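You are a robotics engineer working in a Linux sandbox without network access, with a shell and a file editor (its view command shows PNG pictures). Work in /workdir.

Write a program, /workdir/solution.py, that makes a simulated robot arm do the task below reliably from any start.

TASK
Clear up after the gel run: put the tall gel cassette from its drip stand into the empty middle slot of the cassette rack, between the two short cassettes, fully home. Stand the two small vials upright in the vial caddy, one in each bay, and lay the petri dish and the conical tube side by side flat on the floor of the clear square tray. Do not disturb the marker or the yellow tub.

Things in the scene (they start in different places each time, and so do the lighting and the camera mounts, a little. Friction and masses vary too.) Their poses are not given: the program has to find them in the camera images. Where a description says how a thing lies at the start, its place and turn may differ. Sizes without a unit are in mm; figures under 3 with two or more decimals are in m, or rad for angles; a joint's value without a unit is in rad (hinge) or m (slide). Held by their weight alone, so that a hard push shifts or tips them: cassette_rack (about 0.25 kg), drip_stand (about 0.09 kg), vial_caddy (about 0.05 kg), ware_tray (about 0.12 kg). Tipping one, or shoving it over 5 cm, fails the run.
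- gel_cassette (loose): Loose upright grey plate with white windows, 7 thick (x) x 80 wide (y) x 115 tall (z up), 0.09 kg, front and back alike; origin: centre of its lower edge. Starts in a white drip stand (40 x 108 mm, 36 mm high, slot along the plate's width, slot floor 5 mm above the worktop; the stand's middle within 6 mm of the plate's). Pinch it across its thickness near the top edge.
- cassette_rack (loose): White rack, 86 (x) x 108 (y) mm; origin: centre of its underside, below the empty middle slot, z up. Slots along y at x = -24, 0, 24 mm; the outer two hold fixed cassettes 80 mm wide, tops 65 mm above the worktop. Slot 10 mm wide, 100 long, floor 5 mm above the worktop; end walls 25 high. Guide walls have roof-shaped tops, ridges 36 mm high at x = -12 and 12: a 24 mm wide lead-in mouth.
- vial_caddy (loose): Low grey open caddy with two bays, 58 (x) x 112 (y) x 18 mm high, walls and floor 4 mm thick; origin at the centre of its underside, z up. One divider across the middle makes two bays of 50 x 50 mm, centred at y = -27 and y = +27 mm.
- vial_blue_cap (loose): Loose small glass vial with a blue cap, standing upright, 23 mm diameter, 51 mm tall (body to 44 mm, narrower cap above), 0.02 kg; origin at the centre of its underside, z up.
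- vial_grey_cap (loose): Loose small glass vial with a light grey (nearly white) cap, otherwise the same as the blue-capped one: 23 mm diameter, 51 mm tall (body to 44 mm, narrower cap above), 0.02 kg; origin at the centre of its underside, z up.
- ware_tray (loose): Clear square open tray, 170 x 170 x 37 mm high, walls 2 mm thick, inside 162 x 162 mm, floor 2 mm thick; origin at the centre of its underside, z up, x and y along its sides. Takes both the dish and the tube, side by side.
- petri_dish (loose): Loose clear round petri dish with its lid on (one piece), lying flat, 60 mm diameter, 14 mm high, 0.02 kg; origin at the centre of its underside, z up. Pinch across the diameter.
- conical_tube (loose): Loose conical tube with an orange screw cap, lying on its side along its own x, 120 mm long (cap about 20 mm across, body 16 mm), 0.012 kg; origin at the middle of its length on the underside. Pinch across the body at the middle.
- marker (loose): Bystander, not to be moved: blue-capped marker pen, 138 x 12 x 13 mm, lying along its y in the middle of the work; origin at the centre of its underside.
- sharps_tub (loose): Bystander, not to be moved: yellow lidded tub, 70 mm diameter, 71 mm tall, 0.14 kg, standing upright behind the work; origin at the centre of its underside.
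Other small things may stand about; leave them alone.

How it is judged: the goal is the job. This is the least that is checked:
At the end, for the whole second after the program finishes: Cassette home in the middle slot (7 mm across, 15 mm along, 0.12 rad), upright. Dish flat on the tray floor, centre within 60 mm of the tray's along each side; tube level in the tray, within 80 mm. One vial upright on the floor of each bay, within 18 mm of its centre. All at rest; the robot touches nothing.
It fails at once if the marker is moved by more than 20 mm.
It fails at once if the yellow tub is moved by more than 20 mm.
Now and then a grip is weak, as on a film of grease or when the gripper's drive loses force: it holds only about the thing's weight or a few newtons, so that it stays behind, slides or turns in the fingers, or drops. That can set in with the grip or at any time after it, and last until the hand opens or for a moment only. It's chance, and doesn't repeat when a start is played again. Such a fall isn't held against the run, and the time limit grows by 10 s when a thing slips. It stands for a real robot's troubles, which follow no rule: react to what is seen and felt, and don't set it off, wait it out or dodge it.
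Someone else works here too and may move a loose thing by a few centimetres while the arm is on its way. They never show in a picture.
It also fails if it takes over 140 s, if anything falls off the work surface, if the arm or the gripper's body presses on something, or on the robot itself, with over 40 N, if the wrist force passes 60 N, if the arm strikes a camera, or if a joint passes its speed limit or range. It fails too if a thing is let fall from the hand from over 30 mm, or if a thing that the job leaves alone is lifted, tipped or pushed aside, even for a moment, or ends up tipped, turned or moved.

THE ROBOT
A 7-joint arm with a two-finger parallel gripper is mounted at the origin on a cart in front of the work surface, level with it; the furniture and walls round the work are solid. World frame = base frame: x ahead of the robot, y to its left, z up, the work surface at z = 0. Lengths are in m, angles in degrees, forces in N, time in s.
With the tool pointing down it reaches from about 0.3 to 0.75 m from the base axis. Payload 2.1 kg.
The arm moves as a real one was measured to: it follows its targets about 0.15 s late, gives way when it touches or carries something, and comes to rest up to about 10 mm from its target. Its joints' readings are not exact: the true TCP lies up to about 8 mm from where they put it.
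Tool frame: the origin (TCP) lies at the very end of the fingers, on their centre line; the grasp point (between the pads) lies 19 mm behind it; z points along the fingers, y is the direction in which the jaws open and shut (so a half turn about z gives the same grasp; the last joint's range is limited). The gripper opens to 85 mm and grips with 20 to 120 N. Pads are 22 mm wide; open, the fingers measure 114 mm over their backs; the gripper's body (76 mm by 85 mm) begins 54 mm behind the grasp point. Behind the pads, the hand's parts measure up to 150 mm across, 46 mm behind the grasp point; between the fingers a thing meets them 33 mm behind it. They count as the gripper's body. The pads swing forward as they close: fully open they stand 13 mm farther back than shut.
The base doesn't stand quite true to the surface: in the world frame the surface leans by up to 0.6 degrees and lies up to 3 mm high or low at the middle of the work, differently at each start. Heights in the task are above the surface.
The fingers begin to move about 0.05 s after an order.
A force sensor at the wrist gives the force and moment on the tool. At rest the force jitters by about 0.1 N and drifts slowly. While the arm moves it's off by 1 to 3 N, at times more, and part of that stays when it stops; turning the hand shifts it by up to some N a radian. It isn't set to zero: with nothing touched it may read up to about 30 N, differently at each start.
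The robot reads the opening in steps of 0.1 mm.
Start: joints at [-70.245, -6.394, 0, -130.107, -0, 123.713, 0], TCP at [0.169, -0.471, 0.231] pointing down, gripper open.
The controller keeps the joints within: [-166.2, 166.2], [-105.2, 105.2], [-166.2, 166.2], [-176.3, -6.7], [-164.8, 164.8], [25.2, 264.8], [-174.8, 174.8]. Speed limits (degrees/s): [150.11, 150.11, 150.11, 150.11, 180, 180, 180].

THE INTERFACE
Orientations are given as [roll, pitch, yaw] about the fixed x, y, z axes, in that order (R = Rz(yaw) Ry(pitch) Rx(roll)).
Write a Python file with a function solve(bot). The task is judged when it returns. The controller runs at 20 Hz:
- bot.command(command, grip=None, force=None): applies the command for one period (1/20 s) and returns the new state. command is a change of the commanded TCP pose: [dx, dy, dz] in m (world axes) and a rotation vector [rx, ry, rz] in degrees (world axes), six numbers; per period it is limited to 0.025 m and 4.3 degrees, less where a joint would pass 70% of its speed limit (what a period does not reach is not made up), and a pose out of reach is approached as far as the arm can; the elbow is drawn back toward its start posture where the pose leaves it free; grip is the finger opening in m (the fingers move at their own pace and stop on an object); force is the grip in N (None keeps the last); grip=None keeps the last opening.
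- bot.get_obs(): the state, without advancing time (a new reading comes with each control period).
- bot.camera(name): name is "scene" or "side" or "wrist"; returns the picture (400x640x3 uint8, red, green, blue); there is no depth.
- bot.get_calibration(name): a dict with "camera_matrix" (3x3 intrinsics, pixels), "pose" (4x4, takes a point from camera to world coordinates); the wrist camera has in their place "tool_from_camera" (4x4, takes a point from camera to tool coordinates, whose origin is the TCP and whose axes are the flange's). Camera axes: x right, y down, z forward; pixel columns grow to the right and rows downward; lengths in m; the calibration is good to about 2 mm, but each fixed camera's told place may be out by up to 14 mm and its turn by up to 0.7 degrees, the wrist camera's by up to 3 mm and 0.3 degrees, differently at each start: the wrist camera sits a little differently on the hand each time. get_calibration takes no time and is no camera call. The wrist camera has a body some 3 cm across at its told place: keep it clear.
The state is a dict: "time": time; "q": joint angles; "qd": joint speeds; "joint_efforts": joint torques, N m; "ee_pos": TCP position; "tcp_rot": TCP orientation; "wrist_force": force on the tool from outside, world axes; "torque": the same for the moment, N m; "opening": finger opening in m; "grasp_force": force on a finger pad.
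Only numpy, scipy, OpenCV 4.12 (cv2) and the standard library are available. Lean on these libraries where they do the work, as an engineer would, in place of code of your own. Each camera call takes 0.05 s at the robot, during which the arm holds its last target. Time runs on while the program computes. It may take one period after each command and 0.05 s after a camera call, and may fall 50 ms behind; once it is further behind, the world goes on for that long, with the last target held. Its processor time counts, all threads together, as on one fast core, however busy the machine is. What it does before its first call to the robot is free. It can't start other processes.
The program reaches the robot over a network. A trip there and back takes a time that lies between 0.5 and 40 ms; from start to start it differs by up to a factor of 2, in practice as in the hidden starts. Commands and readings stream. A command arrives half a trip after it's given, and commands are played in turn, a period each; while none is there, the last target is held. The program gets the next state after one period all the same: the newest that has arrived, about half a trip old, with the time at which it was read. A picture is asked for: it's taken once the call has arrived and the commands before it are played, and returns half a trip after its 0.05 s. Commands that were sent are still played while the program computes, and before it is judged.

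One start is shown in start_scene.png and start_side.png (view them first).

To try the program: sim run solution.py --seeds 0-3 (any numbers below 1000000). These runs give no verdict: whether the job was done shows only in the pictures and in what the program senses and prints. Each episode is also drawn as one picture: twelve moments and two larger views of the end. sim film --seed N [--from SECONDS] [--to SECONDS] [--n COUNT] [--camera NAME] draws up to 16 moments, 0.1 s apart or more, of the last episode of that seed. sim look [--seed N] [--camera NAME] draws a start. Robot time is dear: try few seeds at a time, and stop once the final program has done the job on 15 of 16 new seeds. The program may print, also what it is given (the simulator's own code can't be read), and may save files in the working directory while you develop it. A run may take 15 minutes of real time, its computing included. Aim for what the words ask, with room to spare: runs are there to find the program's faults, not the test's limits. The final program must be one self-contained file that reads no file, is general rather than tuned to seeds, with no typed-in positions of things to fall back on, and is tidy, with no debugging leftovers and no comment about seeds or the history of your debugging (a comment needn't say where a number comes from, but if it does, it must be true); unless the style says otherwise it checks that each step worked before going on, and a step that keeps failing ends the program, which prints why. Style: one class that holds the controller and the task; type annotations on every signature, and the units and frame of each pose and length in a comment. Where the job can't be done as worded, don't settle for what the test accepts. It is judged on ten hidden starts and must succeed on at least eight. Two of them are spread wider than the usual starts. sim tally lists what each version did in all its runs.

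View /workdir/start_scene.png

View /workdir/start_side.png

```bash
cd /workdir; ls -la; sim --help; sim run --help; sim look --help; sim film --help; nproc; python3 -V
```

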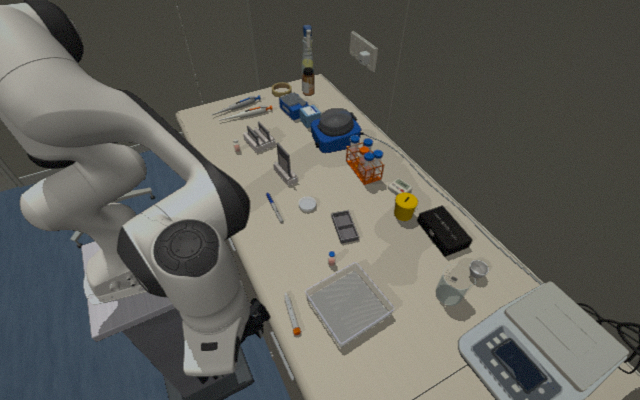

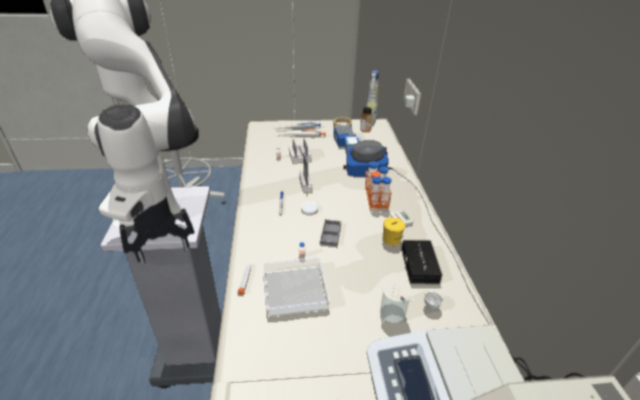

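```text
total 684
drwxr-xr-x  3 agent agent   4096 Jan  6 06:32 .
drwxr-xr-x 23 root  root    4096 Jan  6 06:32 ..
drwxr-xr-x  2 agent agent   4096 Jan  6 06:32 pics
-rw-r--r--  1 agent agent 426450 Jan  1  1970 start_scene.png
-rw-r--r--  1 agent agent 256333 Jan  1  1970 start_side.png
usage: sim [-h] {run,look,film,tally} ...

positional arguments:
  {run,look,film,tally}

options:
  -h, --help            show this help message and exit
usage: sim run [-h] [--seeds SEEDS] [--film] program

positional arguments:
  program

options:
  -h, --help     show this help message and exit
  --seeds SEEDS
  --film
usage: sim look [-h] [--seed SEED] [--camera CAMERA]

options:
  -h, --help       show this help message and exit
  --seed SEED
  --camera CAMERA
usage: sim film [-h] [--seed SEED] [--from START] [--to STOP] [--n N]
                [--camera CAMERA]

options:
  -h, --help       show this help message and exit
  --seed SEED
  --from START
  --to STOP
  --n N
  --camera CAMERA
4
Python 3.13.15
```

```bash
cd /workdir; for s in 0 1 2 3 4 5 6 7; do sim look --seed $s; done; sim look --seed 0 --camera wrist;  sim look --seed 0 --camera side; ls -la pics; sim tally; python3 -c "import cv2,scipy,numpy;print(cv2.__version__,scipy.__version__,numpy.__version__)"; pip list 2>/dev/null
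```

```text
picture: /workdir/pics/look_1.png
picture: /workdir/pics/look_2.png
picture: /workdir/pics/look_3.png
picture: /workdir/pics/look_4.png
picture: /workdir/pics/look_5.png
picture: /workdir/pics/look_6.png
picture: /workdir/pics/look_7.png
picture: /workdir/pics/look_8.png
picture: /workdir/pics/look_9.png
picture: /workdir/pics/look_10.png
total 3964
drwxr-xr-x 2 agent agent   4096 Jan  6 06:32 .
drwxr-xr-x 3 agent agent   4096 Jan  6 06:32 ..
-rw-r--r-- 1 agent agent 418657 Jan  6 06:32 look_1.png
-rw-r--r-- 1 agent agent 253125 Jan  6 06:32 look_10.png
-rw-r--r-- 1 agent agent 426785 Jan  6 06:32 look_2.png
-rw-r--r-- 1 agent agent 430857 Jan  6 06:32 look_3.png
-rw-r--r-- 1 agent agent 429302 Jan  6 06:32 look_4.png
-rw-r--r-- 1 agent agent 428664 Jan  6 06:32 look_5.png
-rw-r--r-- 1 agent agent 437581 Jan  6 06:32 look_6.png
-rw-r--r-- 1 agent agent 427099 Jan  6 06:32 look_7.png
-rw-r--r-- 1 agent agent 432140 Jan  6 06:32 look_8.png
-rw-r--r-- 1 agent agent 344265 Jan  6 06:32 look_9.png
no runs yet
4.12.0 1.16.1 2.3.5
```

```bash
cd /workdir; python3 -c "
import cv2,numpy as np
I=[cv2.resize(cv2.imread(f'pics/look_{i}.png')[50:380,150:520],None,fx=1.4,fy=1.4,interpolation=cv2.INTER_CUBIC) for i in range(1,9)]
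cv2.imwrite('m.png',np.vstack([np.hstack(I[:4]),np.hstack(I[4:])]))"
cat > p0.py <<'E'
import numpy as np, pickle
def solve(bot):
    np.set_printoptions(precision=4,suppress=True)
    print(bot.get_obs())
    for n in ('scene','side','wrist'): print(n,bot.get_calibration(n))
E
sim run p0.py --seeds 0
```

View /workdir/m.png

View /workdir/pics/look_9.png

```text
seed 0: ran (1.3 s)
  peaks (forces smoothed over 0.04 s; joint_speed as a share of its limit): {'wrist_N': 0.04, 'joint_speed': 0.0}
  printed:
    {'time': 0.0, 'q': array([ -70.246 ,   -6.4354,    0.0027, -130.1585,   -0.    ,  123.7027,
              0.0026]), 'qd': array([-0.0985, -0.0524, -0.0706,  0.0041,  0.0645,  0.1361, -0.0205]), 'joint_efforts': array([ -0.0614, -26.5941,  -0.1391,  22.9698,   0.6623,   2.4349,
            -0.0132]), 'ee_pos': array([ 0.1689, -0.4702,  0.2313]), 'tcp_rot': array([179.9997,   0.0204, -70.246 ]), 'wrist_force': array([  3.7639,   7.3184, -12.2638]), 'torque': array([ 0.2311, -0.009 ,  0.0635]), 'grasp_force': 0.0, 'opening': 0.085386}
    scene {'camera_matrix': array([[365.5922,   0.    , 319.1895],
           [  0.    , 365.5922, 200.6587],
           [  0.    ,   0.    ,   1.    ]]), 'pose': array([[ 0.8819, -0.357 ,  0.3078,  0.1712],
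           [-0.4704, -0.6223,  0.6257, -0.7792],
           [-0.0319, -0.6966, -0.7167,  0.9015],
           [ 0.    ,  0.    ,  0.    ,  1.    ]])}
    side {'camera_matrix': array([[395.2414,   0.    , 318.5502],
           [  0.    , 395.2414, 200.2299],
           [  0.    ,   0.    ,   1.    ]]), 'pose': array([[ 0.9942, -0.083 ,  0.0689,  0.4482],
           [-0.1047, -0.5904,  0.8003, -1.1279],
           [-0.0258, -0.8028, -0.5957,  0.8599],
           [ 0.    ,  0.    ,  0.    ,  1.    ]])}
    wrist {'camera_matrix': array([[314.9426,   0.    , 314.9359],
           [  0.    , 314.9426, 202.2884],
           [  0.    ,   0.    ,   1.    ]]), 'tool_from_camera': array([[-0.0005,  0.9635,  0.2677, -0.068 ],
           [-1.    , -0.0004, -0.0004, -0.0018],
           [-0.0003, -0.2677,  0.9635, -0.1437],
           [ 0.    ,  0.    ,  0.    ,  1.    ]])}
1 run
```

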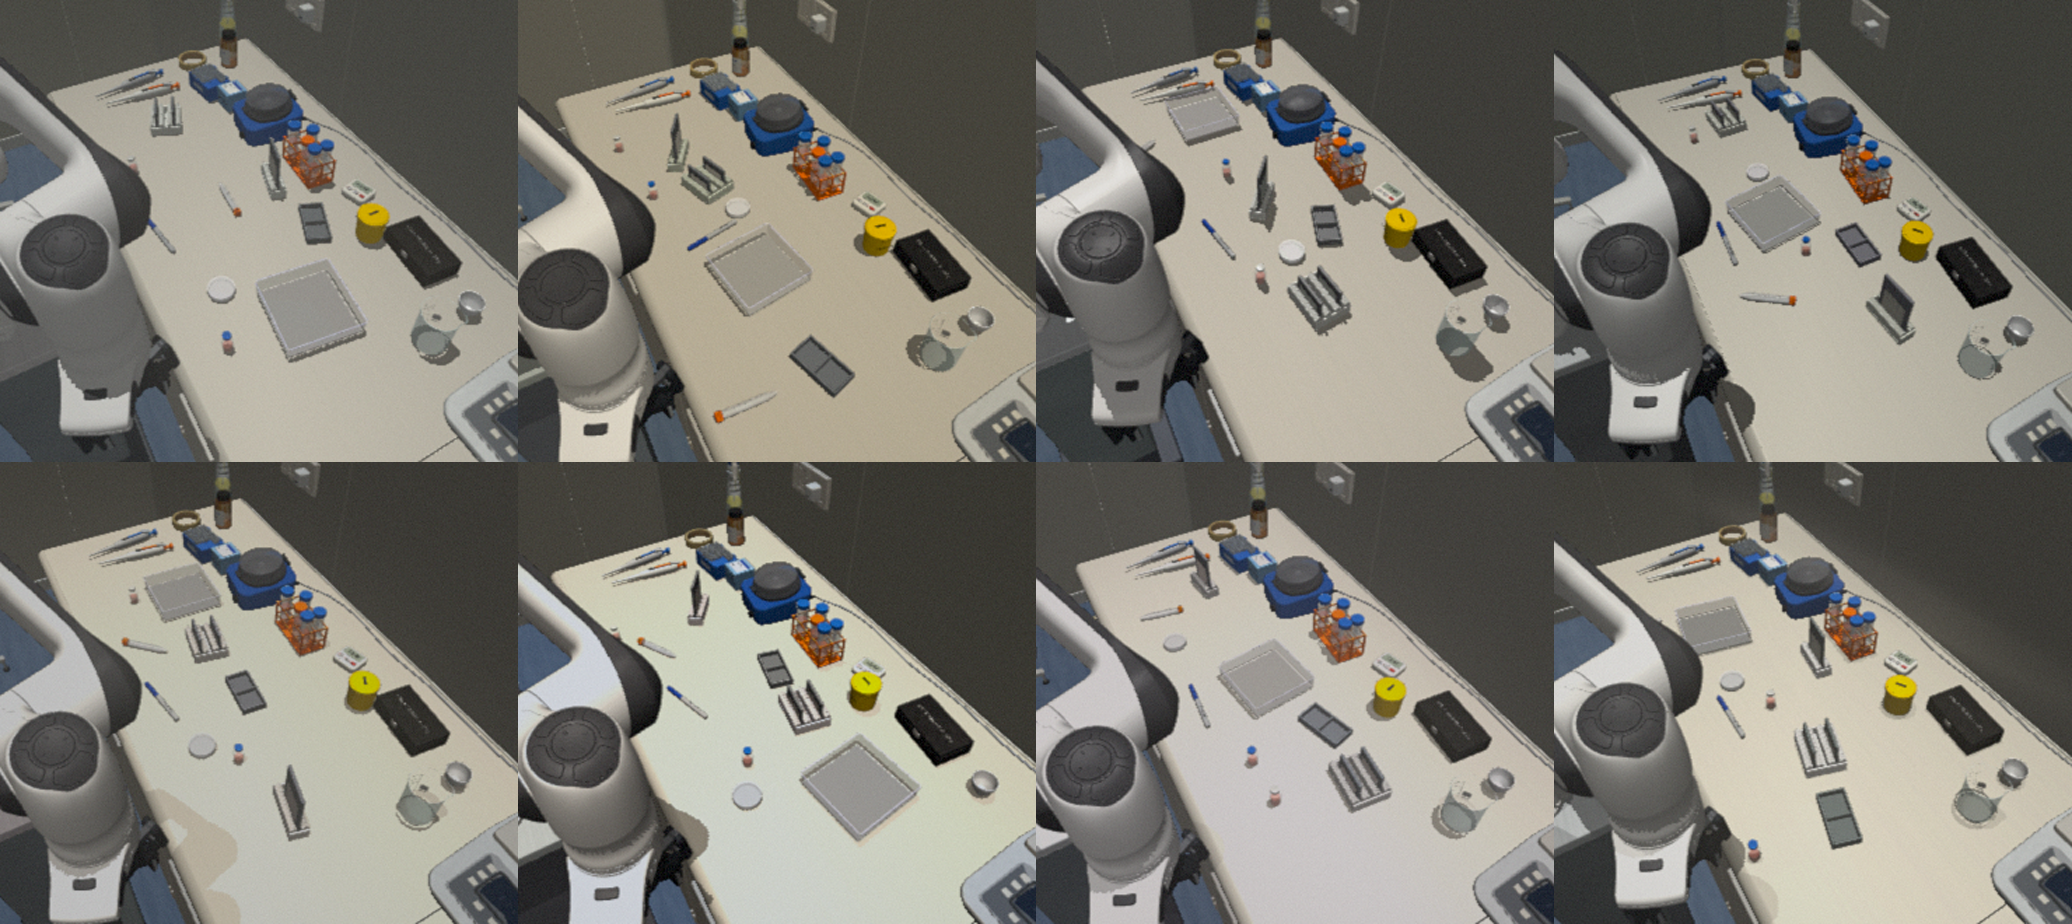

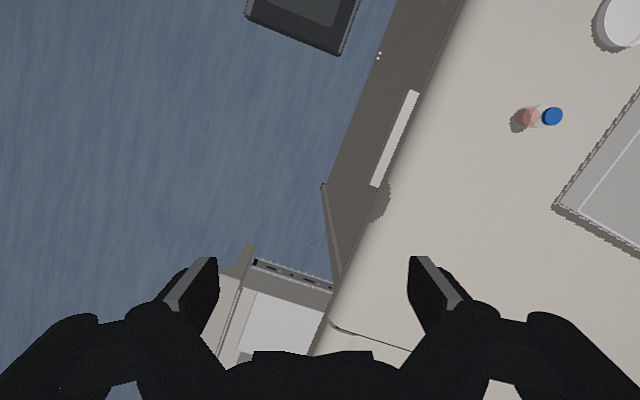

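```bash
cd /workdir; mkdir -p data; cat > p1.py <<'E'
import numpy as np, pickle, time, os
from scipy.spatial.transform import Rotation as Ro
def solve(bot):
    np.set_printoptions(precision=4,suppress=True)
    s=bot.get_obs(); log=[]; shots=[]
    st={'p':np.array(s['ee_pos']),'R':Ro.from_euler('xyz',s['tcp_rot'],degrees=True)}
    def step(p,R,g=None):
        s=bot.command(np.r_[p-st['p'],(R*st['R'].inv()).as_rotvec(degrees=True)],grip=g)
        st['p']=p;st['R']=R; log.append((p,R.as_quat(),s)); return s
    def move(p,yaw,v=0.3,hold=14,g=None):
        p=np.array(p);R=Ro.from_euler('xyz',[180,0,yaw],degrees=True)
        p0,R0=st['p'],st['R']; rv=(R*R0.inv()).as_rotvec()
        T=max(np.linalg.norm(p-p0)/v*1.5,np.degrees(np.linalg.norm(rv))/50,0.3);n=int(T*20)+1
        for i in range(1,n+1):
            u=i/n;u=u*u*(3-2*u); step(p0+(p-p0)*u,Ro.from_rotvec(rv*u)*R0,g)
        for i in range(hold): s=step(p,R,g)
        print(p,yaw,'err',(s['ee_pos']-p)*1e3,(Ro.from_euler('xyz',s['tcp_rot'],degrees=True)*R.inv()).as_rotvec(degrees=True),s['wrist_force'])
    def shot():
        im=bot.camera('wrist'); shots.append((im,bot.get_obs()))
    move([0.42,-0.25,0.28],0);shot()
    move([0.46,0,0.28],0);shot()
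    ex={n:bot.camera(n) for n in('scene','side')}
    move([0.42,0.25,0.28],0);shot()
    move([0.56,0.2,0.28],0);shot()
    move([0.58,0,0.28],0);shot()
    move([0.56,-0.2,0.28],0);shot()
    move([0.48,-0.2,0.16],0);shot()
    move([0.48,0,0.16],0);shot()
    move([0.48,0.2,0.16],0);shot()
    move([0.48,0.2,0.16],90,g=0.04);shot()
    move([0.48,0,0.16],-60,g=0.0);shot()
    k=len(os.listdir('/workdir/data'))
    pickle.dump(dict(log=log,shots=shots,ex=ex,cal={n:bot.get_calibration(n) for n in('scene','side','wrist')}),open('/workdir/data/s%d.pkl'%int(abs(s['wrist_force'][0])*1e4),'wb'))
E
sim run p1.py --seeds 0-2; ls data
```

```text
seed 0: ran (24.67 s)
  peaks (forces smoothed over 0.04 s; joint_speed as a share of its limit): {'wrist_N': 1.83, 'joint_speed': 0.4}
  printed:
    [ 0.42 -0.25  0.28] 0 err [ 0.145  -1.4838 -1.1401] [-1.0559 -0.7662 -0.6584] [  1.3392   6.403  -12.5253]
    [0.46 0.   0.28] 0 err [ 0.7211 -0.5579 -0.4635] [ 0.1178 -0.2649  0.7372] [  1.5461   6.3639 -12.5658]
    [0.42 0.25 0.28] 0 err [-2.9126 -0.956  -0.2284] [0.6491 0.0004 0.5598] [  1.3944   6.2789 -12.2088]
    [0.56 0.2  0.28] 0 err [ 1.355   2.3018 -2.7135] [ 1.0194 -0.5313 -0.8572] [  1.3949   6.2978 -12.2438]
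    [0.58 0.   0.28] 0 err [ 4.1483 -2.6786 -2.6372] [-0.5843 -0.1549 -0.6712] [  1.2645   6.1851 -12.4598]
    [ 0.56 -0.2   0.28] 0 err [-2.1542 -1.6751 -0.9047] [-1.0907 -0.2809 -0.4074] [  1.5043   6.1869 -12.3292]
    [ 0.48 -0.2   0.16] 0 err [-0.6294 -0.1903 -2.5327] [ 0.1826  1.4792 -0.5726] [  1.4717   6.1675 -12.4822]
    [0.48 0.   0.16] 0 err [-0.4298 -2.18   -2.8457] [-0.2372  1.5376  0.927 ] [  1.4008   6.3431 -12.2387]
    [0.48 0.2  0.16] 0 err [-3.3647 -1.3036 -0.0967] [0.4147 0.1676 0.5711] [  1.4531   6.3329 -12.2806]
    [0.48 0.2  0.16] 90 err [-3.1431 -1.1889 -0.0768] [ 0.2405  0.0896 -0.8946] [  2.1878   3.2448 -12.2504]
    [0.48 0.   0.16] -60 err [ 0.7648  0.2592 -3.7893] [0.2022 1.3541 0.8038] [  3.2518   7.6772 -12.3098]
seed 1: ran (24.76 s)
  peaks (forces smoothed over 0.04 s; joint_speed as a share of its limit): {'wrist_N': 1.84, 'joint_speed': 0.4}
  printed:
    [ 0.42 -0.25  0.28] 0 err [ 0.1661 -1.5094 -1.1087] [-1.0655 -0.7649 -0.6611] [ 1.6685 -5.12   -3.1173]
    [0.46 0.   0.28] 0 err [ 0.7308 -0.5729 -0.4663] [ 0.1048 -0.2601  0.7405] [ 1.5708 -5.2443 -3.162 ]
    [0.42 0.25 0.28] 0 err [-2.9174 -0.9444 -0.2026] [0.6505 0.0034 0.5597] [ 1.6685 -5.2029 -3.2041]
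    [0.56 0.2  0.28] 0 err [ 1.3767  2.3065 -2.7114] [ 1.0218 -0.5297 -0.8585] [ 1.6974 -5.1676 -3.196 ]
    [0.58 0.   0.28] 0 err [ 4.1112 -2.6282 -2.626 ] [-0.5858 -0.1486 -0.6708] [ 1.7158 -5.1752 -3.0777]
    [ 0.56 -0.2   0.28] 0 err [-2.1314 -1.656  -0.8973] [-1.0945 -0.278  -0.4074] [ 1.5999 -5.3268 -3.1284]
    [ 0.48 -0.2   0.16] 0 err [-0.6284 -0.1867 -2.5142] [ 0.1808  1.4807 -0.5733] [ 1.8212 -5.1777 -3.2004]
    [0.48 0.   0.16] 0 err [-0.4472 -2.1775 -2.8382] [-0.2386  1.542   0.9255] [ 1.6625 -5.2333 -3.1722]
    [0.48 0.2  0.16] 0 err [-3.3711 -1.2606 -0.0932] [0.4154 0.17   0.5733] [ 1.553  -5.1652 -3.1439]
    [0.48 0.2  0.16] 90 err [-3.1359 -1.1869 -0.0763] [ 0.2377  0.0905 -0.8981] [-0.1517 -4.3285 -3.1247]
    [0.48 0.   0.16] -60 err [ 0.7473  0.2335 -3.7702] [0.2026 1.3569 0.7972] [ 1.4472 -6.4662 -3.0288]
seed 2: ran (24.72 s)
  peaks (forces smoothed over 0.04 s; joint_speed as a share of its limit): {'wrist_N': 1.85, 'joint_speed': 0.4}; upsets: ['cassette_rack was moved 19 mm at 12.6 s']
  printed:
    [ 0.42 -0.25  0.28] 0 err [ 0.1087 -1.5158 -1.1217] [-1.0609 -0.7617 -0.6689] [ -0.4714  -2.0669 -10.5273]
    [0.46 0.   0.28] 0 err [ 0.7052 -0.5631 -0.4841] [ 0.1039 -0.2574  0.7396] [ -0.3533  -1.9175 -10.4026]
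    [0.42 0.25 0.28] 0 err [-2.96   -0.9419 -0.2125] [0.6479 0.0044 0.5565] [ -0.4907  -2.2359 -10.5455]
    [0.56 0.2  0.28] 0 err [ 1.3434  2.299  -2.6813] [ 1.0251 -0.5295 -0.8646] [ -0.3266  -2.3286 -10.5264]
    [0.58 0.   0.28] 0 err [ 4.0914 -2.6584 -2.656 ] [-0.5834 -0.1444 -0.6774] [ -0.3717  -2.1033 -10.4097]
    [ 0.56 -0.2   0.28] 0 err [-2.167  -1.6697 -0.8895] [-1.0959 -0.278  -0.4109] [ -0.2671  -2.34   -10.4868]
    [ 0.48 -0.2   0.16] 0 err [-0.6547 -0.1688 -2.5225] [ 0.1816  1.4838 -0.5751] [ -0.31   -2.176 -10.612]
    [0.48 0.   0.16] 0 err [-0.4323 -2.1872 -2.8245] [-0.24    1.5394  0.9244] [ -0.3289  -2.0062 -10.4934]
    [0.48 0.2  0.16] 0 err [-3.3869 -1.2672 -0.0822] [0.4157 0.1686 0.5687] [ -0.4702  -2.075  -10.4819]
    [0.48 0.2  0.16] 90 err [-3.1714 -1.1749 -0.0883] [ 0.2386  0.0915 -0.9064] [ -1.1287  -1.9864 -10.6263]
    [0.48 0.   0.16] -60 err [ 0.7288  0.2532 -3.783 ] [0.2021 1.3578 0.7957] [ -0.1926  -2.5271 -10.3689]
seed 0 drawn, picture: /workdir/pics/film_4_0.png
seed 1 drawn, picture: /workdir/pics/film_4_1.png
seed 2 drawn, picture: /workdir/pics/film_4_2.png
3 run
s11131.pkl
s2806.pkl
s37638.pkl
```

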